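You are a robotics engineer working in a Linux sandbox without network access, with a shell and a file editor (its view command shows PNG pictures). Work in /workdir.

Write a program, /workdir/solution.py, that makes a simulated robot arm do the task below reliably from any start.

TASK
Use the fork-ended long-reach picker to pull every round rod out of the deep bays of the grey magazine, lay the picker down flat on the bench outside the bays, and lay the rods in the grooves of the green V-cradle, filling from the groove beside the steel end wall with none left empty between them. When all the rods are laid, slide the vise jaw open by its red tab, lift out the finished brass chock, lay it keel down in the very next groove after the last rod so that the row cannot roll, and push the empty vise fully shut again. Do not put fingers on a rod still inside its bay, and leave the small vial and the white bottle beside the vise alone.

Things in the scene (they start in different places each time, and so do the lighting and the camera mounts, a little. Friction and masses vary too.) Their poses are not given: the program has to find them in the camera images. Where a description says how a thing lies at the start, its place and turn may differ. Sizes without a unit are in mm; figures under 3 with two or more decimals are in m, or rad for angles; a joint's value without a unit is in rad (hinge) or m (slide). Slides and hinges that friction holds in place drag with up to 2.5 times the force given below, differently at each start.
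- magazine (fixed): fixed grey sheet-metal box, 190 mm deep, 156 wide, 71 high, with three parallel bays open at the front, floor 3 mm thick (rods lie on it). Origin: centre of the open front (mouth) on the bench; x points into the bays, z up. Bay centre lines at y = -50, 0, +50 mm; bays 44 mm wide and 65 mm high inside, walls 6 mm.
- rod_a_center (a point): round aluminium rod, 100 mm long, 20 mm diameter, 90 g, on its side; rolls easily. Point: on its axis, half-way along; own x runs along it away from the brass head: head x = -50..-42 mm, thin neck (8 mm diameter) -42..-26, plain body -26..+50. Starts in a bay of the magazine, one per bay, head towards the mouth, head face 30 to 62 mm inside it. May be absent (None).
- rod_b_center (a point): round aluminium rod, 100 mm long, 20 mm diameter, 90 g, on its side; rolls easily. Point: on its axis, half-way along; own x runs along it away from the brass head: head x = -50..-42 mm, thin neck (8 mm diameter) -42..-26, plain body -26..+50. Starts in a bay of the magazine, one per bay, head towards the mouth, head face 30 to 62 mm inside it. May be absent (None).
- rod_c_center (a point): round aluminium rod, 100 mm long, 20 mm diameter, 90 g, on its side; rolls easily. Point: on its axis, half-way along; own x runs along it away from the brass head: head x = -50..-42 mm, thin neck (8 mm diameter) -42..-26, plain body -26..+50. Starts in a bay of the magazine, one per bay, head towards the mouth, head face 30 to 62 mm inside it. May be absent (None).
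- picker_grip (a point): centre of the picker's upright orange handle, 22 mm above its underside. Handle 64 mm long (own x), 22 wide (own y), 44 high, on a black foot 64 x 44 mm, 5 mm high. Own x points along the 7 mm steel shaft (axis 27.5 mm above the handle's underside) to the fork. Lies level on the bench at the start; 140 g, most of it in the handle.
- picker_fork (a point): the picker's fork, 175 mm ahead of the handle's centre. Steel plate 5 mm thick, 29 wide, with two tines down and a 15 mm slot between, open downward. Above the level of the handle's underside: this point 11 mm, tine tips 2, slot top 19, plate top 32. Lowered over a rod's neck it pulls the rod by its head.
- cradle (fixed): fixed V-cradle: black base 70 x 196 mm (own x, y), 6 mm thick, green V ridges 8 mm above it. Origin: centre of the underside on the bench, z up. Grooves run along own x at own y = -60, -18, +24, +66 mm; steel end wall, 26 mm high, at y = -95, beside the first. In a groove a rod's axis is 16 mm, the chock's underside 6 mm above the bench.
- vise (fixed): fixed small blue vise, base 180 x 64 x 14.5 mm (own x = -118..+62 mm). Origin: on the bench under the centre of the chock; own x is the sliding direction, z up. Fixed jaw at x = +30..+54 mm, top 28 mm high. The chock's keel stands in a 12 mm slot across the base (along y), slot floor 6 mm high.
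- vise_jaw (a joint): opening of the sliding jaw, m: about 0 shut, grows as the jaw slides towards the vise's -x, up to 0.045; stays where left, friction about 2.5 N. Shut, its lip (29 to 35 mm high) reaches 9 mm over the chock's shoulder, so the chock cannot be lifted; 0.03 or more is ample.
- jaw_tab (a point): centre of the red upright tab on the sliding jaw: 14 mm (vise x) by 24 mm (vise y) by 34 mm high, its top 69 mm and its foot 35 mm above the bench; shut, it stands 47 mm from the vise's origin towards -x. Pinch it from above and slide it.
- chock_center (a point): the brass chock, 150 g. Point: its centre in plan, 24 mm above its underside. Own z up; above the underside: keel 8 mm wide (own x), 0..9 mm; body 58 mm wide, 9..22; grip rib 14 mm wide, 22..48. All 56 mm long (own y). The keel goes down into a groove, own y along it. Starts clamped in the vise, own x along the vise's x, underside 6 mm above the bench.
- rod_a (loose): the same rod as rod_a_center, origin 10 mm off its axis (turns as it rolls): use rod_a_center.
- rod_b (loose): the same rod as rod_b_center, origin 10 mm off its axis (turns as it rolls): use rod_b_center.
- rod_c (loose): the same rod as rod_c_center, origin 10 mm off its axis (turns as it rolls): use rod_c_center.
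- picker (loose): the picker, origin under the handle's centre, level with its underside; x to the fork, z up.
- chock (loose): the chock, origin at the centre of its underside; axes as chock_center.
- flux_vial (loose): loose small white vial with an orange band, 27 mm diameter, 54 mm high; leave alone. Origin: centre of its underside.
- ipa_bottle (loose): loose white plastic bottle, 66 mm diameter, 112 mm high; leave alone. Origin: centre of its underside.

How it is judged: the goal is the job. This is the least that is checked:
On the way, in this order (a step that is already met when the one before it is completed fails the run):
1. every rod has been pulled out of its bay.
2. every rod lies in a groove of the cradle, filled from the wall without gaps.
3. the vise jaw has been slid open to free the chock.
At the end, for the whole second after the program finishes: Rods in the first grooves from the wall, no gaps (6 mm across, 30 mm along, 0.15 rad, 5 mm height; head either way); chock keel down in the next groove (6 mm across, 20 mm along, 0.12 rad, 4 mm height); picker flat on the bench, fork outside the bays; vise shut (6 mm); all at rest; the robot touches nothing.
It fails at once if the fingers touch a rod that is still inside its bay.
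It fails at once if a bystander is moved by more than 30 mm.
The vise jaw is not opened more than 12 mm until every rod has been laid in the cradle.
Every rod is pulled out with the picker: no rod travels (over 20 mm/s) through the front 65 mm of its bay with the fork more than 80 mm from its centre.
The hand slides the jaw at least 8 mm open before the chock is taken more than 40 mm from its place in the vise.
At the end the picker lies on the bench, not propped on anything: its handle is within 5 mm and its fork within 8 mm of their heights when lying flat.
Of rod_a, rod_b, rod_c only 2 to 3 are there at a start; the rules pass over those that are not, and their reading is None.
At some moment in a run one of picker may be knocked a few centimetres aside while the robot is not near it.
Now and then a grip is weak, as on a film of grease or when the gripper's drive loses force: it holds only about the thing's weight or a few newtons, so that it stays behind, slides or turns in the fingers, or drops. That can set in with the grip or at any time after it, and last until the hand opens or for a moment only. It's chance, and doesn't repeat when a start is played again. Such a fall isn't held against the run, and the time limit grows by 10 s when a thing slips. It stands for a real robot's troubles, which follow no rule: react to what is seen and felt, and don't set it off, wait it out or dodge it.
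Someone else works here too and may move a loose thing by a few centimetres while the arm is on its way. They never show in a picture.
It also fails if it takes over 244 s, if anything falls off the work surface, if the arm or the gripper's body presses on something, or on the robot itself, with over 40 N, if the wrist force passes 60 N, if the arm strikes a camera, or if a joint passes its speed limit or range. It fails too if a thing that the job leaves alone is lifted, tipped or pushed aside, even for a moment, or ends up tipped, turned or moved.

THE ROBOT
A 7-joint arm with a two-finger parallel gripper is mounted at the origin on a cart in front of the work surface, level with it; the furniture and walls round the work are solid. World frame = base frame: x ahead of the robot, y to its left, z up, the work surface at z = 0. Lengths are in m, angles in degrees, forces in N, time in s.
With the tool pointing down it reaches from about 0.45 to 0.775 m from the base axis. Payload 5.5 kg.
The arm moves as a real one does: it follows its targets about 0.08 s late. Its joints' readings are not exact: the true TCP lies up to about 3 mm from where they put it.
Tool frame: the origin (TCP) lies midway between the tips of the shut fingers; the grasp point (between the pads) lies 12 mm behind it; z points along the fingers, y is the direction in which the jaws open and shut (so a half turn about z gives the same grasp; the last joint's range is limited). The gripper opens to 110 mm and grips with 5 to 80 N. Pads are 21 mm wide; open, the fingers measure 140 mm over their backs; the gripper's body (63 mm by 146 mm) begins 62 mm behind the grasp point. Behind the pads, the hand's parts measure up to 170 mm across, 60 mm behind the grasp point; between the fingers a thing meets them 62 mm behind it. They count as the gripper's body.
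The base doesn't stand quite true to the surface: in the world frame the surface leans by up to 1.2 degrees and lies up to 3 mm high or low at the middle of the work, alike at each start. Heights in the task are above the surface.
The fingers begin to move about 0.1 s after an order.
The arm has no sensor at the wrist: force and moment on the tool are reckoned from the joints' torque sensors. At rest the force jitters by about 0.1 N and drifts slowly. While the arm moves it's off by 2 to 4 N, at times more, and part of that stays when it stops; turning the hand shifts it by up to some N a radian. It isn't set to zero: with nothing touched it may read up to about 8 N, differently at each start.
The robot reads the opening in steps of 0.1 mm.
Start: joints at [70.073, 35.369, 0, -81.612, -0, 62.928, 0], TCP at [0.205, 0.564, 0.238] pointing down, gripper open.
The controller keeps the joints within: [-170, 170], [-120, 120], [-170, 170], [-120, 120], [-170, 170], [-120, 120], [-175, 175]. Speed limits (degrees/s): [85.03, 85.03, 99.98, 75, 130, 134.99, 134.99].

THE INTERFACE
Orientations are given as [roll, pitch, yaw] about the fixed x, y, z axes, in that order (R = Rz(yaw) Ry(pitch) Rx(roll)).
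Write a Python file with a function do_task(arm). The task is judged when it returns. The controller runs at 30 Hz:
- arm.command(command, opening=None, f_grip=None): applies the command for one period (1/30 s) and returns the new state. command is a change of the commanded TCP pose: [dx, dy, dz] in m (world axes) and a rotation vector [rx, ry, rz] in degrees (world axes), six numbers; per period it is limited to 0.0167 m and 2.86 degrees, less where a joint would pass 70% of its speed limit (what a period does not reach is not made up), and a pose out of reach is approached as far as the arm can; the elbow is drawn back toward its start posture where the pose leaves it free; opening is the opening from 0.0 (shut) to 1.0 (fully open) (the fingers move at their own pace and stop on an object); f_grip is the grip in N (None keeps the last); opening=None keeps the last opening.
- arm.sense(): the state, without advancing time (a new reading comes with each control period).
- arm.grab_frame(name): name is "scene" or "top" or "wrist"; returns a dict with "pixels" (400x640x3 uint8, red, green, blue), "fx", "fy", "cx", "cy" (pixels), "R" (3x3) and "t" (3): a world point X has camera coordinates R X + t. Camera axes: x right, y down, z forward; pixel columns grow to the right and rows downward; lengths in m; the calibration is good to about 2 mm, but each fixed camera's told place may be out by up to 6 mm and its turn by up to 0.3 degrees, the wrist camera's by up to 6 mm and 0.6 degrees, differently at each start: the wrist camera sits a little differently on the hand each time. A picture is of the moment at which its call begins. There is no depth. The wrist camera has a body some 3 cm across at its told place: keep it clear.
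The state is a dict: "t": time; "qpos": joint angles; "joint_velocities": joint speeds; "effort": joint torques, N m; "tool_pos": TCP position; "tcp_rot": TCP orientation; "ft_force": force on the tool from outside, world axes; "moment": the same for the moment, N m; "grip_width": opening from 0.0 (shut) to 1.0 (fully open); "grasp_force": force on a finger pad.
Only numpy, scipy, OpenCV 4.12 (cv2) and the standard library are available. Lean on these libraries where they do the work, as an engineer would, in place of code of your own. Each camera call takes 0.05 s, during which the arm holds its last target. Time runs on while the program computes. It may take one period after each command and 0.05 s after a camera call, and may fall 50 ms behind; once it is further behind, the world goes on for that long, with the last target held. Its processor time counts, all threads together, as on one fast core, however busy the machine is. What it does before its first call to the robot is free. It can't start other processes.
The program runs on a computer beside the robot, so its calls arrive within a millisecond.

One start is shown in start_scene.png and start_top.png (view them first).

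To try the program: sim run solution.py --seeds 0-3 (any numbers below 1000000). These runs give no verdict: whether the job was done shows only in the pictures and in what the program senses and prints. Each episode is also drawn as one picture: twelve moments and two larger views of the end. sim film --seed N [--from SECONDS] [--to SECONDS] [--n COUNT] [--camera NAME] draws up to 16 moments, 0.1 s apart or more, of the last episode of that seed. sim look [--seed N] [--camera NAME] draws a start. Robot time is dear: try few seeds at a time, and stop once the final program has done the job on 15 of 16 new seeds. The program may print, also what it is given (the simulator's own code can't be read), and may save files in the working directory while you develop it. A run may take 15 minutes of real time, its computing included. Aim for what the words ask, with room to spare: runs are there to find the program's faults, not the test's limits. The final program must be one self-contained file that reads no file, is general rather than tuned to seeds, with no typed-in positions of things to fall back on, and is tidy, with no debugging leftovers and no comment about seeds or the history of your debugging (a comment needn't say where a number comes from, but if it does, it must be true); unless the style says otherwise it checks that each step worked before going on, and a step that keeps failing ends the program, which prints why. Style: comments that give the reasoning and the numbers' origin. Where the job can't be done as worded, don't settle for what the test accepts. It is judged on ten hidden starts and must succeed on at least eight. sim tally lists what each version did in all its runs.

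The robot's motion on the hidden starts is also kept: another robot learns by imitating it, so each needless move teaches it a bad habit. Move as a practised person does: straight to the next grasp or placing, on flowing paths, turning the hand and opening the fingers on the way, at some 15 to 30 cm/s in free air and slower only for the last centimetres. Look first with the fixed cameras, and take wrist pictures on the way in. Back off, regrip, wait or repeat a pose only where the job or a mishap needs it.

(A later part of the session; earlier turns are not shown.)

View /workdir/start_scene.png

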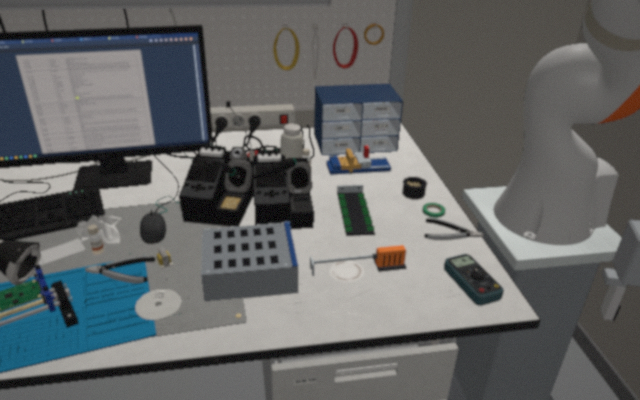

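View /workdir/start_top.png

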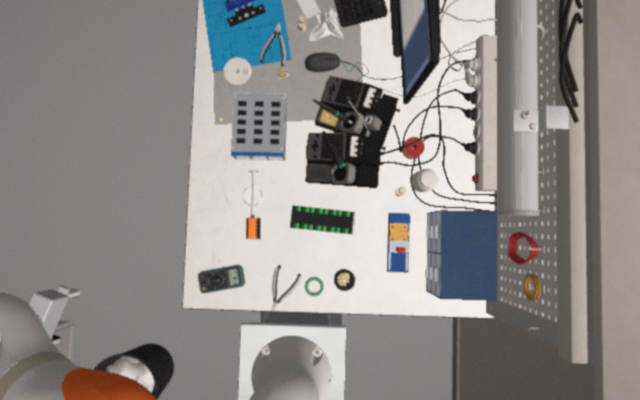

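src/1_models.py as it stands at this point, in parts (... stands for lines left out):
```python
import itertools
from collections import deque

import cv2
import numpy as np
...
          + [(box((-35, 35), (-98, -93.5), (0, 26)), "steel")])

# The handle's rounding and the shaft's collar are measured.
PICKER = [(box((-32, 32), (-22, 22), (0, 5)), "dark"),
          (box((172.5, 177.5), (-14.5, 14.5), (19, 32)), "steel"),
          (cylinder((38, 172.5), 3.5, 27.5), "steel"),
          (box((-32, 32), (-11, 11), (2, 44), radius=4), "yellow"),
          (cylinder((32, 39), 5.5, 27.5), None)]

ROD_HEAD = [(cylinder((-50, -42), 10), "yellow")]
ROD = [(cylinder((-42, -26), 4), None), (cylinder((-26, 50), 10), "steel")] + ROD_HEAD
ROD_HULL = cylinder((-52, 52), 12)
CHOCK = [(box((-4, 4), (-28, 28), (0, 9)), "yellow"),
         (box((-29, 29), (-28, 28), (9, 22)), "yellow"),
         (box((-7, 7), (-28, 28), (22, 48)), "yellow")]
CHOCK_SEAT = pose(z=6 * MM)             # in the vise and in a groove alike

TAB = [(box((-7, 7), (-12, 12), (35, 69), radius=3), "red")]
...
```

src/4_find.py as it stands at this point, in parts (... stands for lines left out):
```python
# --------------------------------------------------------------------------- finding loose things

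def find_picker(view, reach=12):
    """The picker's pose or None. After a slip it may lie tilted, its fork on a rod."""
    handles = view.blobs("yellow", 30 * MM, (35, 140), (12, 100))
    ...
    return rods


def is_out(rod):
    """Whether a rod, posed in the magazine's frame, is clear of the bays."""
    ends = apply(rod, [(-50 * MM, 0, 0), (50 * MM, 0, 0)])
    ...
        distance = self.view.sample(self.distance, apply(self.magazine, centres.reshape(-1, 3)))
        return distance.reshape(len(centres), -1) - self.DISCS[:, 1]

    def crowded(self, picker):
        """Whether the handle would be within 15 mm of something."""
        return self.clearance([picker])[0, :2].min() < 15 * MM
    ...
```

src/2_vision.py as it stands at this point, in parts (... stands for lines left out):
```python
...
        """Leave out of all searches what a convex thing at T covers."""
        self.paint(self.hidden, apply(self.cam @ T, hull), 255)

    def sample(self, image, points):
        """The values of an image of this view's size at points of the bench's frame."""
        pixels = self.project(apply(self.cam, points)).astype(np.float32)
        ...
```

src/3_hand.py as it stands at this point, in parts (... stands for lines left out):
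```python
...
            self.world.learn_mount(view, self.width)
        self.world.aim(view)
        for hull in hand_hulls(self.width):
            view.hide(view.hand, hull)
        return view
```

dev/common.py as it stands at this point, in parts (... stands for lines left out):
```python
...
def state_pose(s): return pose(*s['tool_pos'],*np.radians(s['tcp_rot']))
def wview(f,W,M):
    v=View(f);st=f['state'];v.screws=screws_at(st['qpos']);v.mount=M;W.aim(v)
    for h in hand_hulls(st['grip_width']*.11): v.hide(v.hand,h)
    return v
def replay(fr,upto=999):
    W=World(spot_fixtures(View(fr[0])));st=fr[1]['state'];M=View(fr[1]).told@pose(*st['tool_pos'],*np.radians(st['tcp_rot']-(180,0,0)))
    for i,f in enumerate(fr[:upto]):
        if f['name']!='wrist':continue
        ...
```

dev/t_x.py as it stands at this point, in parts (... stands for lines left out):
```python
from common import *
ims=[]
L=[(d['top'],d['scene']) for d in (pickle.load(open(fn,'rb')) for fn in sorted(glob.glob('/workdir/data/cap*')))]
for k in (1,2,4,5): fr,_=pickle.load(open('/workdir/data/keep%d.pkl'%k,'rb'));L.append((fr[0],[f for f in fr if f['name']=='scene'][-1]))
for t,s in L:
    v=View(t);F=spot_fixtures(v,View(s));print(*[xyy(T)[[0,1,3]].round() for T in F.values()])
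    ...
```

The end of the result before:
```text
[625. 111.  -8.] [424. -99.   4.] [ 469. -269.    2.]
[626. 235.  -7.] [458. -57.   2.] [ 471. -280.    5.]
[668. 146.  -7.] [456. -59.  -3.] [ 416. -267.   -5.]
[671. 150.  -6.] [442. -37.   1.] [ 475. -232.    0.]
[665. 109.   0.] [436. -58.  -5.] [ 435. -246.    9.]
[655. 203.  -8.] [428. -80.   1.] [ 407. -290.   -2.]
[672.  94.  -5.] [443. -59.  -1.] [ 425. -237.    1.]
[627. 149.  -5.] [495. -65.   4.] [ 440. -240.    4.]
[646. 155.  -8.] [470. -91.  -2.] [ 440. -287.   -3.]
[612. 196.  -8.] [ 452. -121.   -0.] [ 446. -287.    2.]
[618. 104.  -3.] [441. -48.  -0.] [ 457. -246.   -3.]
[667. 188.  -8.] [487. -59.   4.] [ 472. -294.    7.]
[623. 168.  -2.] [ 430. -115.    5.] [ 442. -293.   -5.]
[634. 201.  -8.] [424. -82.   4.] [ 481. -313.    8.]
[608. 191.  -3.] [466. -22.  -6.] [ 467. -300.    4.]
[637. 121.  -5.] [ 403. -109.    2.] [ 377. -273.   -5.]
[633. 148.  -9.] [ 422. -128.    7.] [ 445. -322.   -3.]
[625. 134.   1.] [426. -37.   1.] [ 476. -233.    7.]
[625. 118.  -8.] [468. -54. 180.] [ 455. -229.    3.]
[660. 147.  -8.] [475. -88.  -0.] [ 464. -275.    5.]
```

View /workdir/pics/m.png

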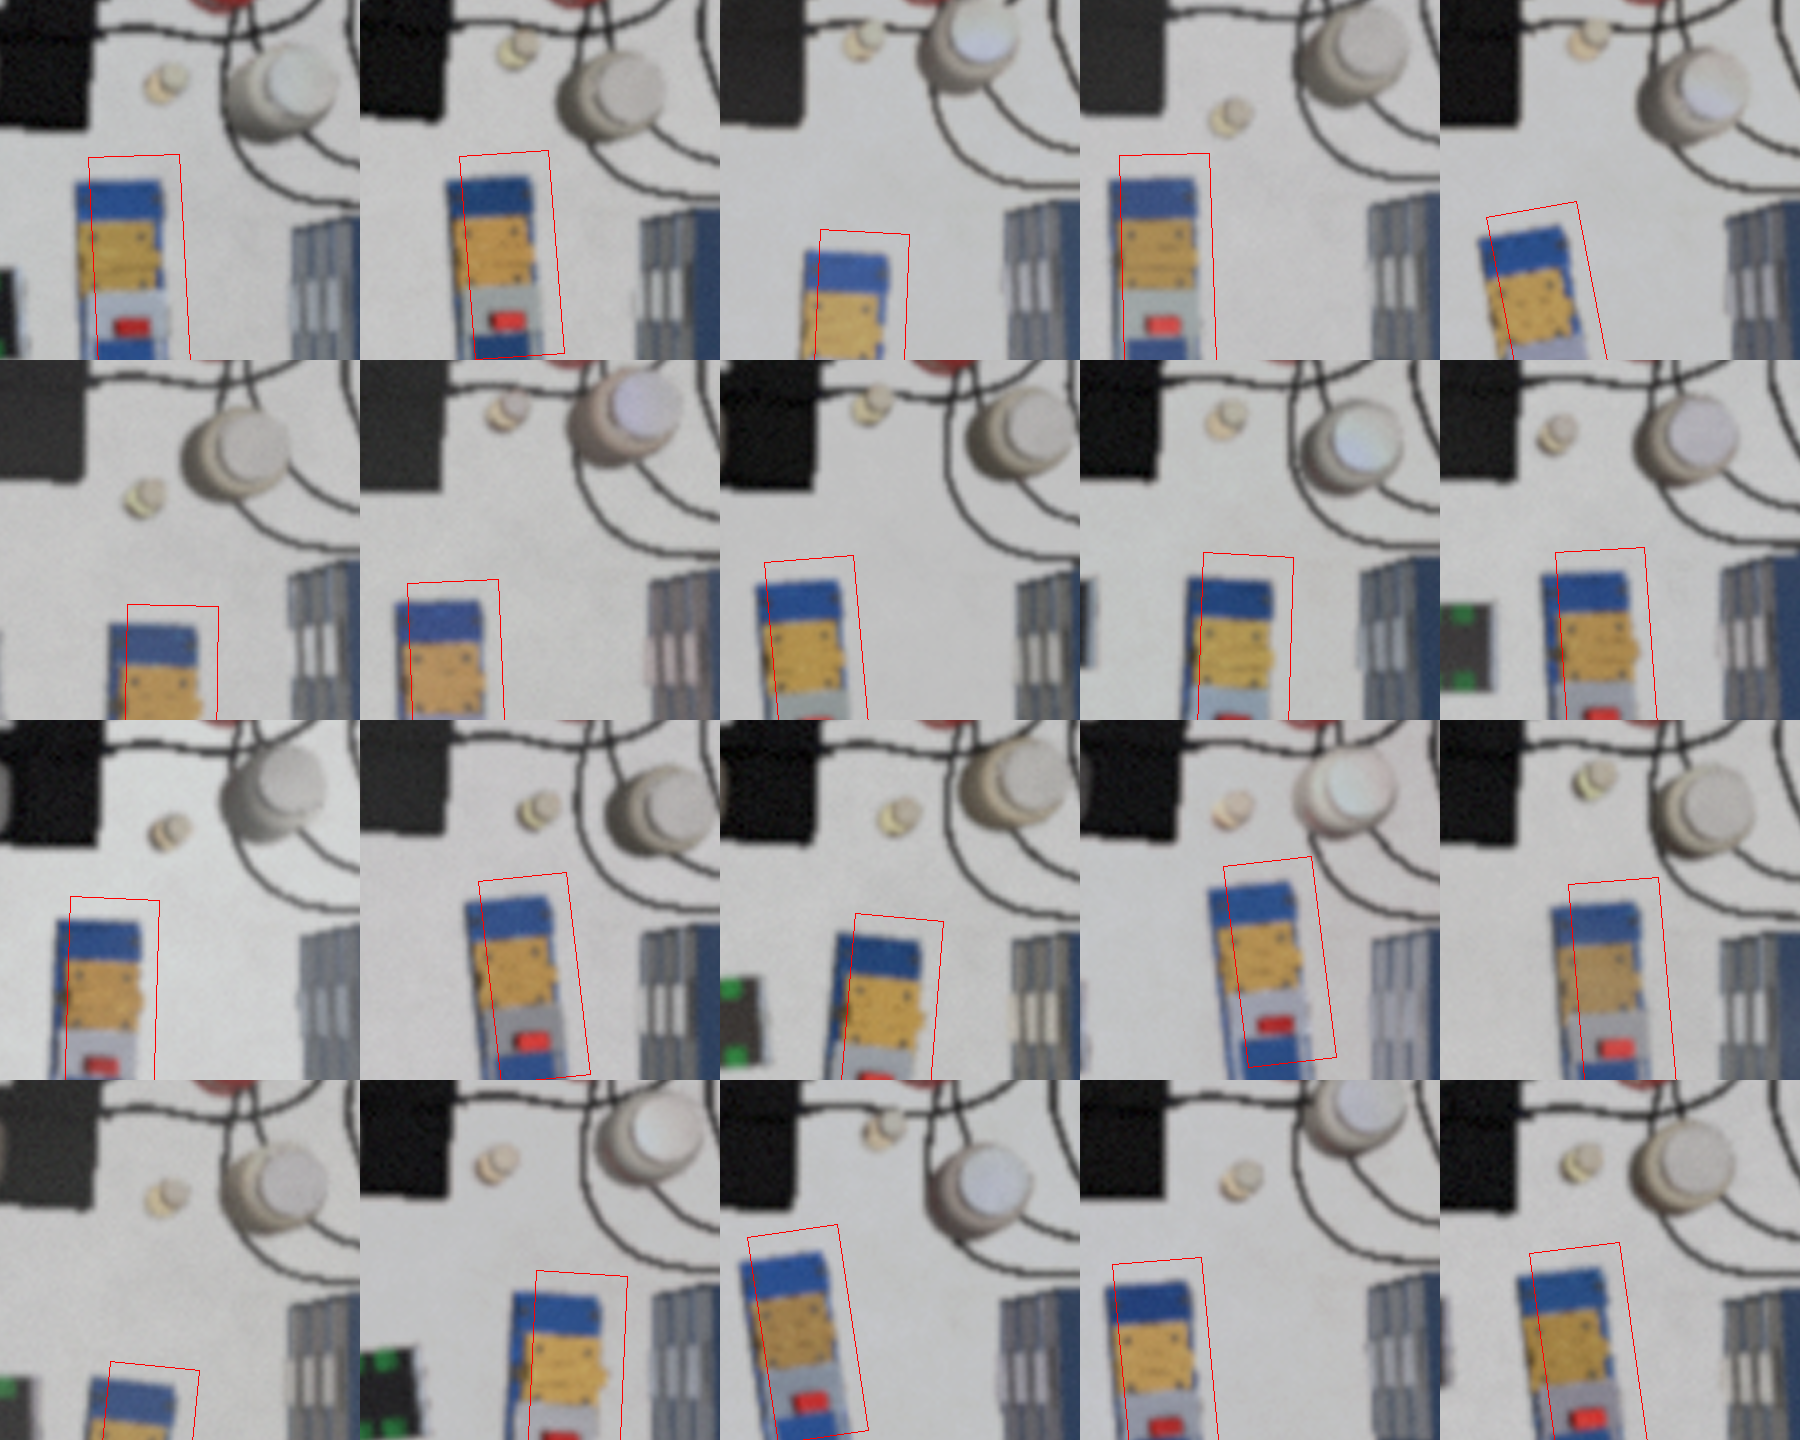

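```bash
cd /workdir; python3 - <<'E'
p='src/1_models.py';s=open(p).read()
a=s.index("PICKER = [");b=s.index("ROD_HEAD =")
s=s[:a]+'''SHAFT = [(cylinder((39, 172.5), 3.5, 27.5), "steel")]
PICKER = ([(box((-32, 32), (-22, 22), (0, 5)), "dark")]
          + [(box((172.5, 177.5), (s * 7.5, s * 14.5), (2, 32)), "steel") for s in (-1, 1)]
          + [(box((172.5, 177.5), (-14.5, 14.5), (19, 32)), "steel")] + SHAFT
          + [(box((-32, 32), (-11, 11), (2, 44), radius=4), "yellow"),
             (cylinder((32, 39), 5.5, 27.5), None)])
HANDLE_HULL = box((-36, 36), (-15, 15), (0, 48))

'''+s[b:]
open(p,'w').write(s)

p='src/4_find.py';s=open(p).read()
a=s.index("def find_picker");b=s.index("def is_out")
s=s[:a]+'''def find_picker(view, reach, yaw=None):
    """The picker's pose or None, trying first near the turn it last had. The handle looks the same
    both ways round, so the shaft must show too. After a slip the fork may lie up on a rod."""
    handles = view.blobs("yellow", 30 * MM, (35, 140), (12, 100))
    first = [pose(*centre, yaw=a) for centre, angle in handles
             for a in ((angle, angle + np.pi) if yaw is None else yaw + np.array((-10, 0, 10)) * DEG)]
    all_round = (pose(*centre, yaw=a * DEG) for centre, _ in handles for a in range(0, 360, 10))
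    for guesses in (first, all_round):
        T, share = likeliest(view, PICKER, guesses, ON_BENCH, reach)
        if share > 0.3:
            T, share = refine(view, PICKER, T, ON_BENCH, 5)
        if 0.3 < share < 0.75:
            T, share = refine(view, PICKER, T, (10, 10, 4, 1, 5, 5), reach)
        if share > 0.65 and Outline(view, SHAFT, view.cam @ T, 3).best_shift()[1] > 0.6:
            return T
    return None


def fit_rod(view, cradle, guesses, reach):
    """The best fit from guesses on the bench, or None. On the cradle a rod lies 6 mm higher in a
    groove, and if it has fallen across the ridges, higher still or aslant."""
    attempts = [(guesses, (15, 15, 0, 0, 0, 10))]
    if np.all(np.abs(apply(inv(cradle), guesses[0][:3, 3])[:2]) < (90 * MM, 150 * MM)):
        attempts = [([raised(T, 6 * MM) for T in guesses], (15, 15, 0, 0, 0, 10)),
                    ([raised(T, 8 * MM) for T in guesses], (15, 15, 6, 0, 8, 10))]
    best, best_share = None, 0.65
    for poses, slack in attempts:
        T, share = likeliest(view, ROD, poses, slack, reach)
        if 0.35 < share < 0.85:
            T, share = refine(view, ROD, T, slack, 5)
        if share > best_share:
            best, best_share = T, share
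        if share > 0.8:
            break
    return best


def find_rods(view, known, cradle):
    """The rods in the picture. They are sought where they were, which works with the head behind
    a finger, and then all round any brass head that is left over (60 ms each)."""
    rods = []

    def add(T):
        if T is not None and all(apart(T, other) > 15 * MM for other in rods):
            rods.append(T)

    for T in known:
        if len(Outline(view, ROD, view.cam @ T, 1).points) > 40:
            add(fit_rod(view, cradle, [pose(*T[:2, 3], 10 * MM, yaw=yaw_of(T) + a * DEG)
                                       for a in (-5, 0, 5)], 14))
    for centre, _ in view.blobs("yellow", 14 * MM, (15, 40), (6, 32)):
        if all(norm(apply(T, (-46 * MM, 0, 0))[:2] - centre) > 15 * MM for T in rods):
            add(fit_rod(view, cradle, [pose(*centre, 10 * MM, yaw=a * DEG) @ pose(x=46 * MM)
                                       for a in range(0, 360, 12)], 8))
    return rods


def find_rods_in_bays(view, magazine):
    """The rods not yet wholly out, by bay, as poses in the magazine's frame. The nearest point
    of a brass head in the picture is where its face touches the floor, which gives a first guess."""
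    T = view.cam @ magazine
    rows, columns = np.nonzero(view.mask("yellow"))
    floor = view.on_plane(np.c_[columns, rows], 3 * MM, magazine)
    hand_only, rods = view.hidden, {}
    for bay, y in enumerate(BAYS):
        walls = np.zeros_like(hand_only)
        view.paint(walls, apply(T, MAGAZINE_HULL), 255)
        view.paint(walls, apply(T, box((0, 0), (y / MM - 22, y / MM + 22), (0, 67))), 0)
        brass = floor[(walls[rows, columns] == 0) & (np.abs(floor[:, 1] - y) < 24 * MM)
                      & (np.abs(floor[:, 0]) < 150 * MM)]
        if len(brass) < 30:
            continue
        x, y = brass[brass[:, 0] < np.percentile(brass[:, 0], 3) + 3 * MM].mean(0)
        # A rod whose middle is out has tipped its head on to the bench.
        guesses = [magazine @ pose(x + dx * MM, y, 13 * MM if x > -45 * MM else 10 * MM)
                   for dx in (36, 42, 48, 54)]
        view.hidden = hand_only | cv2.dilate(walls, np.ones((3, 3), np.uint8))
        rod, share = likeliest(view, ROD_HEAD, guesses, (6, 6, 0, 0, 0, 0), 6)
        view.hidden = hand_only
        print('bay',bay,len(brass),round(x/MM+50),round(share,2))
        if share > 0.55:
            if not is_out(inv(magazine) @ rod):
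                rods[bay] = inv(magazine) @ rod
        elif x > 0:
            raise Mishap("there is brass in a bay, but no rod's head can be made out")
    return rods


'''+s[b:]
s=s.replace('''def find_picker(''','''def apart(A, B):
    """How far two poses differ: the larger shift of the points 50 mm either way along x."""
    ends = np.array([(-50, 0, 0), (50, 0, 0)]) * MM
    return min(norm(apply(A, ends) - apply(B, way), axis=1).max() for way in (ends, ends[::-1]))


def find_picker(''',1)
a=s.index("    def crowded(")
s=s[:a]+'''    def handle_room(self, picker):
        return self.clearance([picker])[0, :2].min()

    def parking(self, lanes):
        """Where to lay the picker: near the last pull and, if that can be, 35 mm clear of all else,
        the rods in their lanes included, so that fingers fit and a knock does no harm."""
        turns = np.array([pose(yaw=a * DEG) @ inv(FORK) for a in range(-40, 41, 10)])
        places = np.array([nudge((x * MM, y * MM, 0, 0, 0, 0))
                           for x in range(-130, -49, 20) for y in range(-140, 141, 10)])
        pickers = (places[:, None] @ turns).reshape(-1, 4, 4)
        centres, clear = self.discs(pickers), self.clearance(pickers)
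        beyond = np.maximum(OUT_X - 50 * MM - centres[..., 0], 0)
        travel = np.inf
        for y in lanes:
            clear = np.minimum(clear, np.hypot(beyond, centres[..., 1] - y) - 10 * MM - self.DISCS[:, 1])
            last = self.discs([picker_at(OUT_X + HOOK_X, y, 0)])
            travel = np.minimum(travel, norm(centres - last, axis=2).mean(1))
        merit = np.minimum(clear.min(1), 35 * MM) - 0.1 * travel
        easy_grip = pose(z=30 * MM, pitch=-12 * DEG, yaw=np.pi)
        return next(T for T in pickers[np.argsort(-merit)] if in_reach(self.magazine @ T @ easy_grip))


'''
open(p,'w').write(s)
E
cat > src/5_job.py <<'E'
# --------------------------------------------------------------------------- the job

# Heights of the handle's underside, at the fork. Carried, the tines pass 7.5 mm over a rod in its
# bay and the plate 7.5 mm under the roof. Hooked, they are 4 mm over the floor and still below
# the axis of a rod that has dropped to the bench.
CARRIED, HOOKED = 28.5 * MM, 5 * MM
# The fork is dipped, not lowered, so the handle stays above the other rods and the cradle's end.
# The steeper dip lifts the handle's rear to 55 mm, over the clutter behind (40 mm measured).
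DIP, STEEP_DIP = 8 * DEG, 14 * DEG
NECK_X, HOOK_X = -35 * MM, -40 * MM     # along a rod: the dipped fork amid its neck, and at its head
OUT_X = -62 * MM                        # a pulled rod's centre: its tail is 12 mm clear of the mouth
JAW_OPEN = 36 * MM                      # the task calls 30 ample; the stop is at 45
# The arm is stiff (about 100 N/mm measured) and so cannot land on anything gently. A thing is
# let go just above its seat, and the grip is eased first so that it would slide, not press.
DROP, EASY_GRIP = 1.2 * MM, 9.0
NARROW = 30 * MM                        # an opening with which the fingers fit between laid rods
FINGER = 13 * MM                        # a fingertip's thickness, measured
# Heights of the fingertips that clear the 44 mm handle and the 69 mm tab.
OVER_RODS, OVER_VISE = 55 * MM, 90 * MM


def facing(T, yaw, heading):
    """Of the two equal grips at `yaw` in the frame T, the one nearer to a heading on the bench."""
    return wrap(yaw_of(T) + yaw, heading, np.pi) - yaw_of(T)


def flat(T, z=0.0):
    return pose(*T[:2, 3], z, yaw=yaw_of(T))


class Job:
    def __init__(self, arm):
        self.arm = arm
        top, scene = View(arm.grab_frame("top")), View(arm.grab_frame("scene"))
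        fixtures = spot_fixtures(top, scene)
        self.picker = find_picker(top, 5)
        if self.picker is None:
            raise Failure("the top camera does not show the picker")
        self.room = Room(top, fixtures["magazine"], self.picker)
        self.world = World(fixtures)
        self.hand = Hand(arm, self.world)
        self.grip = None                # the hand's pose in the frame of what it holds
        self.first_grip = None          # on the picker, before any slip
        self.fit_error = None           # of the picker's fit in the fingers
        self.in_bays = None             # bay: rod's pose in the magazine's frame; None if unknown
        self.lanes = {}                 # bay: y along which its rod is pulled
        self.rods = []
        self.chock = None
        self.opening = 0.0              # of the vise

    magazine = property(lambda self: self.world.fixture("magazine"))
    cradle = property(lambda self: self.world.fixture("cradle"))
    vise = property(lambda self: self.world.fixture("vise"))

    def run(self):
        self.insist("pulling out the rods", self.pull_rods, self.ground_picker)
        self.rods = [self.magazine @ pose(OUT_X, y, 10 * MM) for y in self.lanes.values()]
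        self.lay_rods()
        self.insist("opening the vise", self.open_vise)
        self.chock = self.vise @ CHOCK_SEAT
        self.insist("laying the chock", self.lay_chock)
        self.lay_rods()                 # only if a falling chock has unseated one
        self.insist("shutting the vise", self.shut_vise)
        self.insist("seeing to the picker", self.check_parked, self.ground_picker)
        self.hand.settle()

    def insist(self, what, step, put_down=None, tries=5):
        """Try a step; after a mishap let go, which also ends a weak grip, rise and begin it anew."""
        hand = self.hand
        for _ in range(tries):
            try:
                return step()
            except Mishap as mishap:
                reason = f"{what}: {mishap}"
                print(f"At {hand.state['t']:.1f} s, {reason}.")
            if hand.held and put_down:
                with suppress(Mishap):
                    put_down()
            with suppress(Blocked):
                hand.release(max(NARROW, hand.width + 10 * MM) if hand.held else max(NARROW, hand.gap))
                hand.rise(OVER_VISE)
        raise Failure(f"{reason} ({tries} tries)")

    # ----------------------------------------------------------------------- shared moves

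    def search(self, see, near):
        """Look from high up round the places where a thing may have gone."""
        hand = self.hand
        for place in (near, self.cradle, self.magazine @ pose(x=-100 * MM)):
            out = place[:2, 3] * max(1, 0.46 / norm(place[:2, 3]))
            hand.rise(OVER_VISE)
            hand.move(pose(*out, 0.2, yaw=np.pi), FAST)
            hand.coast(8)
            found = see(hand.look())
            if found is not None:
                return found
        raise Mishap("it is nowhere to be seen")

    def close_in(self, see, T, grip_for, hover):
        """Come down over a thing believed to be at T, choose the grip and return the thing's pose.
        The picture is taken as late as can be, on the way down from `hover` above the grip. A thing
        that is not where it was has been moved or is rolling: it is followed until it lies still."""
        hand = self.hand
        far, allowed = True, 12 * MM
        for attempt in range(15):
            target = T @ grip_for(T)
            if far:
                hand.move(raised(target, hover), FAST)
            hand.move(raised(target, hover - 14 * MM), 0.07)
            if attempt:
                hand.coast(6)
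            seen = see(hand.look())
            shift = np.inf if seen is None else apart(seen, T)
            T = self.search(see, T) if seen is None else seen
            if shift < allowed:
                self.grip = grip_for(T)
                hand.move(raised(T @ self.grip, hover - 22 * MM), 0.08)
                return T
            far, allowed = shift > 25 * MM, 2.5 * MM
            print('moved',hand.state['t'],xyy(T),shift)
        raise Mishap("it does not lie still")

    def grasp(self, T, width, force):
        self.hand.move(T @ self.grip, 0.08)
        self.hand.coast(8)
        self.hand.grasp(width, force)

    def in_hand(self, view, shape, slack):
        """The grip that a picture shows on the held thing, or None."""
        T, share = refine(view, shape, view.hand @ inv(self.grip), slack, 14)
        if share > 0.3:
            T, share = refine(view, shape, T, slack, 5)
        print('  in hand %.1f'%self.hand.state['t'],twist(self.grip@inv(view.hand)@T)/np.repeat((MM,DEG),3),round(share,2))
        return inv(T) @ view.hand if share > 0.6 else None

    def set_down(self, T, speed=0.09):
        """Lower the held thing to just above T, the last 8 mm slowly and with the grip eased."""
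        hand, target = self.hand, T @ self.grip
        with suppress(Blocked):         # it has met its seat early
            if hand.lead[2] > target[2, 3] + 9 * MM:
                hand.move(raised(target, 9 * MM), speed)
            hand.squeeze = EASY_GRIP
            hand.move(raised(target, DROP), 0.03, limit=10)
            hand.coast(8, limit=10)
            return
        print('touched',hand.state['t'],(hand.at-target)[:3,3]/MM)

    # ----------------------------------------------------------------------- the picker

    def lookout(self):
        """The hand's pose for seeing into the bays. The deepest head, 62 mm in and 55 mm under
        the roof, shows from 48 degrees off the vertical. The picture is wide enough for that only
        sideways, so the hand turns across the bays and leans 10 degrees towards them."""
        T = pose(pitch=-10 * DEG) @ pose(yaw=-65 * DEG)
        eye, magazine = T[:3, :3] @ inv(self.hand.mount)[:3, 3], self.magazine
        for slope, back in itertools.product((55, 53, 51, 49, 47, 45), range(260, 120, -5)):
            T[:3, 3] = np.array((-back, 0, 13 + (back + 62) / np.tan(slope * DEG))) * MM - eye
            if T[2, 3] > 75 * MM and in_reach(magazine @ T):
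                return magazine @ T
        raise Failure("the hand cannot get to where it would see into the bays")

    def see_picker(self, view):
        view = view.without(self.magazine, MAGAZINE_HULL)
        T = find_picker(view, 14, yaw_of(self.picker))
        if T is not None:
            self.picker = T
        return T

    def survey_bays(self):
        hand = self.hand
        if hand.mount is None:
            hand.look(calibrate=True)   # wide open, the pads fix the camera's turn best
        hand.gap = 38 * MM
        hand.move(self.lookout(), FAST, part=0.8)
        self.world.learn(hand.look(calibrate=True), "magazine", MAGAZINE)
        hand.move(self.lookout(), FAST)
        hand.coast(7)
        view = hand.look(calibrate=True)
        if not self.world.learn(view, "magazine", MAGAZINE):
            raise Mishap("the wrist camera does not show the magazine")
        self.see_picker(view)
        in_bays = find_rods_in_bays(view.without(self.picker, HANDLE_HULL), self.magazine)
        print('bays',{b:r[:2,3]/MM for b,r in in_bays.items()})
        for bay, rod in in_bays.items():    # the fork has 7.5 mm of room a side
            self.lanes[bay] = np.clip(rod[1, 3], BAYS[bay] - 6 * MM, BAYS[bay] + 6 * MM)
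        if len(self.lanes) < 2:
            raise Mishap(f"the bays show {len(self.lanes)} rods, where there are two or three")
        self.in_bays = in_bays

    def carry(self, T, speed):
        """Move the picker to T in the magazine's frame."""
        self.hand.move(self.magazine @ T @ self.grip, speed)

    def lift_picker(self, places):
        """Grasp the handle, 8 mm ahead of its middle for the shaft's weight, with a lean that
        serves for all `places` (in the magazine's frame), and raise it clear of the bays."""
        hand = self.hand
        places = [self.magazine @ raised(T, z) for T in places for z in (0, CARRIED)]

        def grip_for(T):
            return choose_grip([T, raised(T, CARRIED), *places], 8 * MM, 14 * MM, np.pi)

        def see(view):
            self.world.learn(view, "cradle", CRADLE)
            return self.see_picker(view)

        hand.gap = 38 * MM
        lying = self.close_in(see, self.picker, grip_for, 66 * MM)
        self.grasp(lying, 22 * MM, 20.0)
        seen = self.in_hand(hand.look(), PICKER, (10, 0.5, 3, 0.3, 5, 0.3))
        if seen is None:
            raise Mishap("the picker does not sit right in the fingers")
        # If it seems to lie flat, it does, and the difference is the fit's own error.
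        if norm(twist(self.grip @ inv(seen))[3:]) > 1.3 * DEG:
            self.grip = seen
        self.first_grip, self.fit_error = self.grip, self.grip @ inv(seen)

        level = flat(inv(self.magazine) @ lying, CARRIED)
        self.carry(level, STEADY)
        depth = (level @ FORK)[0, 3]
        if depth > -20 * MM:
            self.carry(level @ pose(x=-depth - 30 * MM), STEADY)

    def check_picker(self):
        """Follow a small slip of the picker in the fingers, and say if there was one. The fork has
        about 4 mm of play every way, so 1.5 mm matters. A large slip calls for a new grip."""
        seen = self.in_hand(self.hand.look().without(self.magazine, MAGAZINE_HULL),
                            PICKER, (10, 0.5, 10, 0.3, 6, 0.3))
        if seen is None:
            raise Mishap("the picker is not seen in the fingers")
        grip = self.fit_error @ seen
        slip = twist(self.first_grip @ inv(grip))
        if norm(slip[:3]) > 10 * MM or norm(slip[3:]) > 3 * DEG:
            raise Mishap("the picker has slipped in the fingers")
        slipped = norm((self.grip @ inv(grip) @ FORK - FORK)[:3, 3]) > 1.5 * MM
        if slipped:
            self.grip = grip
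        return slipped

    def ground_picker(self):
        """Put the picker down as near as there is room, keeping to its own line."""
        here = inv(self.magazine) @ self.hand.goal @ inv(self.grip)
        spots = [flat(here) @ pose(x=x * MM) for x in sorted(range(-40, 61, 10), key=abs)]
        spot = max(spots, key=lambda T: min(self.room.handle_room(T), 5 * MM))
        here[:2, 3] = spot[:2, 3]
        self.picker = self.magazine @ spot
        self.carry(here, 0.08)
        self.set_down(self.picker, SLOW)

    def park_picker(self, parking):
        self.carry(raised(parking, CARRIED), 0.18)
        self.picker = self.magazine @ parking
        self.check_picker()
        self.set_down(self.picker)
        self.hand.release(38 * MM)
        self.hand.rise(OVER_RODS + 5 * MM)

    def pull_end(self, y):
        """The picker at the end of a pull, dipped steeply if clutter stands near the handle."""
        x = OUT_X + HOOK_X
        crowded = self.room.handle_room(picker_at(x, y, 0)) < 15 * MM
        return picker_at(x, y, HOOKED, STEEP_DIP if crowded else DIP)

    def pull_rods(self):
        if self.in_bays is None:
            self.survey_bays()
        parking = self.room.parking(self.lanes.values())
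        self.lift_picker([parking] + [T for y in self.lanes.values()
                                      for T in (picker_at(-30 * MM, y, 0), self.pull_end(y))])
        # The bay farthest from the parking place comes first.
        for bay in sorted(self.in_bays, key=lambda bay: -abs(BAYS[bay] - (parking @ FORK)[1, 3])):
            self.pull_rod(bay)
        self.park_picker(parking)

    def pull_rod(self, bay):
        hand, y = self.hand, self.lanes[bay]
        neck = self.in_bays[bay][0, 3] + NECK_X
        entry, hooked = picker_at(min(-30 * MM, neck), y, CARRIED), picker_at(neck, y, HOOKED, DIP)
        self.carry(entry, 0.2)
        hand.coast(3)
        if self.check_picker():
            self.carry(entry, SLOW)
        # From here on a mishap may shift the rod, and the bays would have to be looked at again.
        others, self.in_bays = {b: rod for b, rod in self.in_bays.items() if b != bay}, None
        self.carry(picker_at(neck, y, CARRIED), 0.15)
        hand.coast(3)
        # Tines that land on the rod turn the picker in the fingers, and would do so again.
        for _ in range(2):
            self.carry(hooked, SLOW)
            hand.coast(6)
            if not self.check_picker():
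                break
        else:
            raise Mishap("the fork does not go down over the neck")

        # Any steeper dip is complete 45 mm out of the mouth, before the handle nears the clutter.
        end = self.pull_end(y)
        if neck > -45 * MM:
            self.carry(pose(x=-45 * MM - OUT_X - HOOK_X) @ end, STEADY)
        self.carry(end, 0.10)
        hand.coast(5)
        # Easing 4 mm off the head before rising leaves the rod undisturbed.
        self.carry(pose(x=4 * MM, z=3 * MM) @ end, 0.04)
        self.carry(pose(x=4 * MM, z=CARRIED - HOOKED) @ end, 0.08)
        hand.coast(3)
        if not self.head_shows(y):
            raise Mishap("the rod has not come out")
        if self.check_picker():
            self.carry(pose(x=4 * MM, z=CARRIED - HOOKED) @ end, SLOW)
        self.in_bays = others

    def head_shows(self, y):
        """Whether the scene camera has a brass head where the pull should have left it; the wrist
        camera does not see as far as the fork. Red exceeds blue there by 0.3, on bare bench 0.05."""
        view = View(self.arm.grab_frame("scene"))
        magazine, _ = refine(view, MAGAZINE, self.magazine, (10, 10, 2, 0, 0, 1), 8)
        round_head = [(OUT_X + dx * MM, y + dy * MM, 12 * MM)
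                      for dx in range(-56, -41, 2) for dy in range(-15, 16, 3)]
        red, _, blue = view.sample(view.rgb, apply(magazine, round_head)).T
        print('head',np.max(red-blue))
        return np.max(red - blue) > 0.14

    def check_parked(self):
        """The picker may have been knocked since it was laid down: lay it anew if it now reaches
        into a bay or overlaps something, on which it could be propped."""
        T = find_picker(View(self.arm.grab_frame("top")), 5)
        if T is None:
            print("The top camera does not show the picker, so its final place is not checked.")
            return
        T = inv(self.room.magazine) @ T
        print('parked',xyy(T@FORK),xyy(inv(self.magazine)@self.picker@FORK),self.room.clearance([T])/MM)
        # The discs stand out 3 mm or more beyond the picker's sides, and the picture is blurred.
        if self.room.clearance([T]).min() < -8 * MM:
            self.picker, parking = self.magazine @ T, self.room.parking(self.lanes.values())
            self.hand.rise(OVER_VISE)
            self.lift_picker([parking])
            self.park_picker(parking)

    # ----------------------------------------------------------------------- the rods

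    def groove_of(self, rod):
        """The groove a rod lies in, or None. The limits are two thirds of the task's."""
        T = inv(self.cradle) @ rod
        groove = np.argmin(np.abs(GROOVES - T[1, 3]))
        off = np.abs(T[:3, 3] - (0, GROOVES[groove], 16 * MM))
        seated = np.all(off < np.array((20, 4, 3.3)) * MM) and abs(T[0, 0]) > np.cos(0.1)
        return groove if seated else None

    def empty_grooves(self):
        return sorted(set(range(len(self.rods))) - {self.groove_of(rod) for rod in self.rods})

    def see_rod(self, view, wanted):
        """Bring all the rods' poses up to date, and return the wanted one's if it was seen."""
        view = view.without(self.magazine, MAGAZINE_HULL).without(self.picker, HANDLE_HULL)
        unseen, strays = set(range(len(self.rods))), []
        for T in find_rods(view, self.rods, self.cradle):
            same = [k for k in unseen if apart(T, self.rods[k]) < 15 * MM]
            if same:
                k = max(same, key=lambda k: k != wanted)
                self.rods[k] = T
                unseen.remove(k)
            else:
                strays.append(T)
        # Rods are all alike, so one in a new place can stand for the wanted one or any other.
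        for T in sorted(strays, key=lambda T: apart(T, self.rods[wanted]))[:len(unseen)]:
            k = wanted if wanted in unseen else min(unseen, key=lambda k: apart(T, self.rods[k]))
            self.rods[k] = T
            unseen.remove(k)
        print('  rods %.1f'%self.hand.state['t'],wanted,unseen,*[xyy(inv(self.cradle if T[1,3]<self.cradle[1,3]+.1 else self.magazine)@T).round(1) for T in self.rods])
        return None if wanted in unseen else self.rods[wanted]

    def rod_seat(self, groove, yaw):
        """A rod in a groove, held at `yaw` with the camera outward. It lies 3 mm towards its head,
        so that the plain body and not the neck rests on the ridges."""
        turn = facing(self.cradle, yaw, np.pi) - yaw
        return self.cradle @ pose(0, GROOVES[groove], 16 * MM, yaw=turn) @ pose(x=-3 * MM)

    def footing(self, T, gap, k):
        """The height of the highest thing under the fingertips when they straddle the pose T, rod
        k aside: other rods, the picker, and the cradle's base, ridges and wall."""
        across = gap / 2 + np.linspace(-1 * MM, FINGER + 1 * MM, 6)
        tips = apply(flat(T), [(x * MM, s * y, 0) for x in (-12, 0, 12) for s in (-1, 1) for y in across])
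        things = [(flat(rod), ROD[1:], rod[2, 3] + 10 * MM) for rod in self.rods[:k] + self.rods[k + 1:]]
        things += [(self.picker, [part], part[0][:, 2].max()) for part in PICKER]
        things += [(self.cradle, [part], part[0][:, 2].max()) for part in CRADLE]
        height = 0.0
        for place, parts, top in things:
            corners = np.vstack([corners for corners, _ in parts])[:, :2]
            xy = apply(inv(place), tips)[:, :2]
            if np.any(np.all((xy > corners.min(0)) & (xy < corners.max(0)), axis=1)):
                height = max(height, top)
        return height

    def lay_rods(self):
        for _ in range(2 * len(self.rods)):
            if not self.empty_grooves():
                return
            self.insist("laying a rod", self.lay_rod, self.ground_load)
        raise Failure("the rods do not stay in their grooves")

    def ground_load(self):
        """Lower a rod or the chock where it is until it touches, to the cradle's height at most."""
        self.set_down(flat(self.hand.goal @ inv(self.grip), 16 * MM), 0.03)

    def lay_rod(self):
        hand, empty = self.hand, self.empty_grooves()
        if not empty:                   # a dropped rod has rolled into its groove
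            return
        groove = empty[0]
        loose = [k for k, rod in enumerate(self.rods) if self.groove_of(rod) not in range(len(self.rods))]
        # One with room for the fingers first, and of those the one nearest to the cradle.
        k = min(loose, key=lambda k: (self.footing(self.rods[k], 24 * MM, k) > self.rods[k][2, 3],
                                      norm(self.rods[k][:2, 3] - self.cradle[:2, 3])))

        def stance(T):
            """Where along the rod to grip, how wide to open and what is then under the fingers."""
            options = []
            for gap, x in itertools.product((NARROW, 24 * MM), np.array((0, -8, 8, -15, 15)) * MM):
                options.append((x, gap, self.footing(T @ pose(x=x), gap, k)))
                if options[-1][2] < T[2, 3] - 8 * MM:
                    break
            return min(options, key=lambda option: option[2])

        def grip_for(T):
            x, hand.gap, under = stance(T)
            # The fingertips stop 6.5 mm below the rod's axis, or over what is low enough to allow it.
            z = -6.5 * MM if under > T[2, 3] - 4 * MM else max(-6.5 * MM, under + 2.5 * MM - T[2, 3])
            yaw = facing(T, 0, np.pi)
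            seat = self.rod_seat(groove, yaw)
            grip = choose_grip([T, raised(T, 40 * MM), seat, raised(seat, 30 * MM)], x, z, yaw)
            return raised(grip, 10.5 * MM * abs((T @ grip)[2, 0]))      # a leaning pad's low corner

        def see(view):
            self.world.learn(view, "cradle", CRADLE) if "cradle" not in self.world.known else None
            return self.see_rod(view, k)

        lying = self.close_in(see, self.rods[k], grip_for, 52 * MM)
        if groove not in self.empty_grooves():
            return hand.rise(OVER_RODS)
        if not is_out(inv(self.magazine) @ lying):
            raise Failure("a rod has got back into its bay, where the fingers must not touch it")
        if stance(lying)[2] > lying[2, 3] - 4 * MM:
            self.wedge_in(lying)
        self.grasp(lying, 20 * MM, 20.0)

        yaw = yaw_of(self.grip)
        try:
            hand.rise(OVER_RODS - 5 * MM)
            hand.move(raised(self.rod_seat(groove, yaw), 36 * MM) @ self.grip, FAST)
            hand.coast(5)
        finally:
            self.rods[k] = flat(hand.at @ inv(self.grip), 10 * MM)
        view = hand.look()
        seen = self.in_hand(view, ROD, (8, 0.3, 3, 0, 6, 0.3))
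        if seen is not None and apart(inv(seen), inv(self.grip)) > 3 * MM:
            self.grip = seen
        for rod in [view.hand @ inv(self.grip)] + self.rods[:k] + self.rods[k + 1:]:
            view = view.without(rod, ROD_HULL)
        self.world.learn(view, "cradle", CRADLE)
        if "cradle" not in self.world.known:
            raise Mishap("the wrist camera does not show the cradle")

        # The fingers have to go down between the two rows of ridges, 19 mm to either side.
        seat = self.rod_seat(groove, yaw)
        off_middle = self.grip[0, 3] - 3 * MM
        self.rods[k] = seat @ pose(x=np.clip(off_middle, -5 * MM, 5 * MM) - off_middle)
        self.set_down(self.rods[k])
        hand.release(NARROW)
        hand.rise(OVER_RODS)
        if self.see_rod(hand.look(), k) is None:
            self.search(lambda view: self.see_rod(view, k), seat)
        if groove in self.empty_grooves():
            raise Mishap("the rod does not lie in its groove")

    def wedge_in(self, rod):
        """Get the fingers down beside a rod that lies against something. They creep, since a touch
        at 6 mm/s already peaks at 20 N, and at each touch they spread to roll the two apart."""
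        hand, target = self.hand, rod @ self.grip
        hand.move(raised(target, 19 * MM), SLOW)
        hand.coast(6)
        for _ in range(8):
            try:
                hand.move(target, 0.006, limit=6)
                return hand.coast(8, limit=6)
            except Blocked:
                print('wedge',hand.state['t'],(hand.at-target)[:3,3]/MM)
                for gap in np.array((26, 28, 30, 32, 24)) * MM:
                    hand.gap = gap
                    hand.coast(3)
                hand.coast(4)
        raise Mishap("there is no room for the fingers beside the rod")

    # ----------------------------------------------------------------------- the vise and the chock

    def tab_at(self, opening):
        return self.vise @ pose(x=TAB_X - opening)

    def see_tab(self, view):
        """The tab's pose or None; also notes the jaw's opening."""
        guesses = [self.tab_at(opening * MM) for opening in range(0, 46, 9)]
        T, share = likeliest(view, TAB, guesses, (10, 1.5, 1, 0, 0, 0), 12)
        print('  tab',(TAB_X-(inv(self.vise)@T)[0,3])/MM,(inv(self.vise)@T)[1:3,3]/MM,share)
        if share < 0.6:
            return None
        self.opening = TAB_X - (inv(self.vise) @ T)[0, 3]
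        return self.tab_at(self.opening)

    def slide_jaw(self, opening, see):
        """Pinch the tab fore and aft, so that the pads push it and need no friction. The fingers
        give way at about twice their grip: above the jaw's 6 N of drag, and gentle at its stop."""
        hand = self.hand
        ends = [raised(self.tab_at(end), z) for end in (0, JAW_OPEN) for z in (0, 30 * MM)]
        grip = choose_grip(ends, 0, 50 * MM, facing(self.vise, np.pi / 2, -np.pi / 2))
        hand.gap = NARROW
        self.grasp(self.close_in(see, self.tab_at(self.opening), lambda T: grip, 50 * MM), 14 * MM, EASY_GRIP)
        hand.move(self.tab_at(max(opening, 3 * MM)) @ grip, 0.07, limit=25)
        with suppress(Blocked):         # the stop; the next picture shows whether it was
            hand.move(self.tab_at(opening) @ grip, 0.02, limit=14)
            hand.coast(8, limit=14)
        self.opening = opening
        hand.release(NARROW)
        hand.rise(OVER_VISE)
        if self.see_tab(hand.look()) is None:
            raise Mishap("the tab is not seen")

    def open_vise(self):
        hand = self.hand
        if "vise" not in self.world.known:
            hand.rise(OVER_RODS + 15 * MM, FAST)
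            yaw = facing(self.vise, np.pi / 2, -np.pi / 2)
            hand.move(self.tab_at(0) @ pose(z=OVER_VISE + 10 * MM, yaw=yaw), FAST, part=0.6)
            print('vise',self.world.learn(hand.look(), "vise", VISE, 20))

        def see(view):
            print('vise',self.world.learn(view, "vise", VISE))
            return self.see_tab(view) if "vise" in self.world.known else None

        self.slide_jaw(JAW_OPEN, see)
        if self.opening < 30 * MM:
            raise Mishap(f"the jaw is only {self.opening / MM:.0f} mm open")

    def shut_vise(self):
        self.slide_jaw(-1.5 * MM, self.see_tab)     # a little past shut, to end against the stop
        if self.opening > 2.5 * MM:
            raise Mishap(f"the jaw is still {self.opening / MM:.0f} mm open")

    def chock_seat(self, yaw):
        """The chock in the groove after the last rod, held at `yaw` with the camera outward."""
        turn = facing(self.cradle, np.pi / 2 + yaw, np.pi) - yaw
        return self.cradle @ pose(y=GROOVES[len(self.rods)], yaw=turn) @ CHOCK_SEAT

    def see_chock(self, view):
        T = find_chock(view, self.chock)
        print('  chock %.1f'%self.hand.state['t'],T is not None and twist(inv(self.chock)@T)/np.repeat((MM,DEG),3))
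        if T is not None:
            self.chock = T
        return T

    def chock_is_laid(self):
        """The limits are two thirds to three quarters of the task's."""
        T = inv(self.chock_seat(np.pi / 2)) @ self.chock
        return (np.all(np.abs(T[:3, 3]) < np.array((4, 14, 3)) * MM)
                and min(abs(T[1, 1]), T[2, 2]) > np.cos(0.09))

    def lay_chock(self):
        hand = self.hand

        def grip_for(T):
            # The fingertips stop 5 mm over the body. At the vise the camera faces the open bench.
            yaw = facing(T, np.pi / 2, -120 * DEG)
            seat = self.chock_seat(yaw)
            return choose_grip([T, raised(T, 35 * MM), seat, raised(seat, 35 * MM)], 0, 27 * MM, yaw)

        hand.gap = NARROW
        lying = self.close_in(self.see_chock, self.chock, grip_for, 57 * MM)
        self.grasp(lying, 14 * MM, 25.0)
        yaw = yaw_of(self.grip)
        try:
            # Up and 1 mm away from the fixed jaw, until the keel is 1 cm over both jaws.
            hand.move(pose(*-MM * self.vise[:2, 0]) @ flat(lying, 45 * MM) @ self.grip, 0.10)
            hand.move(raised(self.chock_seat(yaw), 36 * MM) @ self.grip, FAST)
            hand.coast(5)
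        finally:
            self.chock = flat(hand.at @ inv(self.grip), 6 * MM)
        seen = self.in_hand(hand.look(), CHOCK, (0.3, 6, 6, 5, 0.3, 0.3))
        along_keel = pose(yaw=np.pi / 2)
        if seen is not None and apart(inv(seen) @ along_keel, inv(self.grip) @ along_keel) > 2 * MM:
            self.grip = seen

        self.chock = self.chock_seat(yaw)
        self.set_down(self.chock)
        hand.release(NARROW)
        hand.rise(OVER_VISE)
        view = hand.look()
        if self.see_chock(view) is None:
            self.search(self.see_chock, self.chock)
        if not self.chock_is_laid():
            raise Mishap("the chock does not sit in its groove")
        self.see_rod(view.without(self.chock, CHOCK_HULL), 0)


def do_task(arm):
    try:
        job=Job(arm);job.run()
    except (Failure, Mishap) as failure:
        print(f"Stopped: {failure}.")
    else:
        print("Done.")
        x=job.world.x;print(x[:3]*1e3,x[3:6]/DEG,x[6]*1e3,x[7:9]/DEG,x[9:16]/DEG)
E
python3 - <<'E'
p='src/1_models.py';s=open(p).read()
s=s.replace("import itertools\nfrom collections import deque\n","import copy\nimport itertools\nfrom collections import deque\nfrom contextlib import suppress\n")
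s=s.replace("CHOCK_SEAT =","CHOCK_HULL = box((-31, 31), (-30, 30), (0, 50))\nCHOCK_SEAT =")
open(p,'w').write(s)
p='src/2_vision.py';s=open(p).read()
a=s.index("    def hide(");b=s.index("    def sample(")
s=s[:a]+'''    def without(self, T, hull):
        """This view, with what a convex thing at T covers left out of all searches."""
        view = copy.copy(self)
        view.hidden = self.hidden.copy()
        self.paint(view.hidden, apply(self.cam @ T, hull), 255)
        return view

'''+s[b:]
open(p,'w').write(s)
p='src/3_hand.py';s=open(p).read()
s=s.replace("view.hide(view.hand, hull)","view = view.without(view.hand, hull)")
open(p,'w').write(s)
p='dev/common.py';s=open(p).read()
s=s.replace("v.hide(v.hand,h)","v=v.without(v.hand,h)").replace("W=World(spot_fixtures(View(fr[0])));st","W=World(spot_fixtures(View(fr[0]),View([f for f in fr if f['name']=='scene'][0])));fr=[f for i,f in enumerate(fr) if i!=1 or f['name']!='scene'];st")
open(p,'w').write(s)
E
cat > dev/t_x.py <<'E'
from common import *
for k in range(1,6):
    fr,log=pickle.load(open('/workdir/data/keep%d.pkl'%k,'rb'));W,M=replay(fr,4);v=wview(fr[3],W,M);Mg=W.fixture('magazine')
    top=View(fr[0]);t=time.time();P0=find_picker(top,5);t1=time.time();P=find_picker(v.without(Mg,MAGAZINE_HULL),14,yaw_of(P0));t2=time.time();r=find_rods_in_bays(v,Mg)
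    print(xyy(P0),P is not None and xyy(P),{b:xyy(T)[:2] for b,T in r.items()},t1-t,t2-t1,time.time()-t2)
for fn in sorted(glob.glob('/workdir/data/cap*')):
    d=pickle.load(open(fn,'rb'));v=View(d['top']);F=spot_fixtures(v,View(d['scene']));t=time.time();P=find_picker(v,5);t1=time.time();R=Room(v,F['magazine'],P);pk=R.parking(BAYS);print(xyy(P).round(),xyy(pk@FORK).round(),R.clearance([pk]).min()*1e3,t1-t,time.time()-t1)
E
python3 dev/t_x.py
```

```text
bay 0 391 109 1.0
bay 1 564 101 0.86
[426.8  102.69  -0.06  19.19] [423.44  99.93  -0.63  20.45] {0: array([106.33, -44.75]), 1: array([97.54,  2.88])} 0.04020261764526367 0.036405324935913086 0.029860734939575195
bay 0 436 94 0.96
bay 1 508 101 0.95
[409.72 124.24  -0.04  -3.29] [413.2  116.    -0.92  -2.5 ] {0: array([ 89.8 , -50.28]), 1: array([97.98, -3.63])} 0.03888058662414551 0.036234378814697266 0.03110480308532715
bay 0 472 86 1.0
bay 1 541 107 0.85
bay 2 655 97 0.84
[434.62  68.16  -0.03  -5.23] [422.15  93.15  -0.58  -4.56] {0: array([ 82.83, -51.81]), 1: array([103.9 ,  -3.18]), 2: array([93.08, 51.24])} 0.03877544403076172 0.036272287368774414 0.04339766502380371
bay 0 485 -98 0.3
bay 1 706 -98 0.17
bay 2 657 97 0.84
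[430.96 116.84  -0.05  21.26] [443.57 104.16  -0.11  22.59] {2: array([94.28, 52.26])} 0.03729677200317383 0.03494071960449219 0.043155670166015625
bay 0 455 103 0.96
bay 1 529 112 0.9
bay 2 636 98 1.0
[402.03 197.27  -0.07  13.61] [405.18 191.48  -1.04  14.89] {0: array([ 99.44, -50.06]), 1: array([108.5 ,   0.69]), 2: array([93.29, 52.22])} 0.04738450050354004 0.034493446350097656 0.04410576820373535
[440.  63.  -0.  -2.] [ -90. -130.    0.  -30.] 36.493174505125324 0.03774714469909668 0.022910356521606445
[432. 187.  -0.  28.] [-110. -120.    0.  -40.] 35.24366840442606 0.03835010528564453 0.023255348205566406
[418. 158.  -0. -12.] [-110.  110.    0.   20.] 40.76678214779796 0.03445863723754883 0.0223388671875
[443. 131.  -0.  -7.] [-110.  120.    0.   30.] 39.84651826488662 0.03754138946533203 0.022082090377807617
[407. 128.  -0.   0.] [-130.  110.    0.   30.] 46.65514996339361 0.03847384452819824 0.034052371978759766
[430. 177.  -0.   9.] [-130. -110.    0.  -40.] 45.11260330955379 0.0344693660736084 0.022348403930664062
[450. 151.  -0.   4.] [-110.  110.    0.   20.] 41.76236702197999 0.04455757141113281 0.022249937057495117
[421. 219.  -0.  -6.] [-70. 110.   0.  10.] 41.362575047624006 0.054103851318359375 0.022237539291381836
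[429.  59.  -0.  11.] [-110.  120.    0.   40.] 36.39069789867426 0.03609156608581543 0.022175312042236328
[415. 116.  -0.  10.] [ -50. -110.    0.    0.] 34.21468287148715 0.041449546813964844 0.034256696701049805
[410. 115.  -0.  13.] [-110.  120.    0.   40.] 35.07037987070214 0.038608551025390625 0.02277374267578125
[431. 184.  -0.   4.] [-110. -120.    0.  -30.] 35.30606364948378 0.03964972496032715 0.0225832462310791
[412.  81.  -0. -11.] [ -70. -110.    0.  -10.] 39.19243039846584 0.05598950386047363 0.02209305763244629
[427.  82.  -0.   6.] [-110. -120.    0.  -40.] 39.31825987333059 0.03763103485107422 0.022800445556640625
[407. 138.  -0.   4.] [-50. 130.   0.  20.] 37.41382954818796 0.03910517692565918 0.023212194442749023
[391. 137.  -0.  -4.] [-110. -130.    0.  -30.] 40.52544663751517 0.04177498817443848 0.022375106811523438
```

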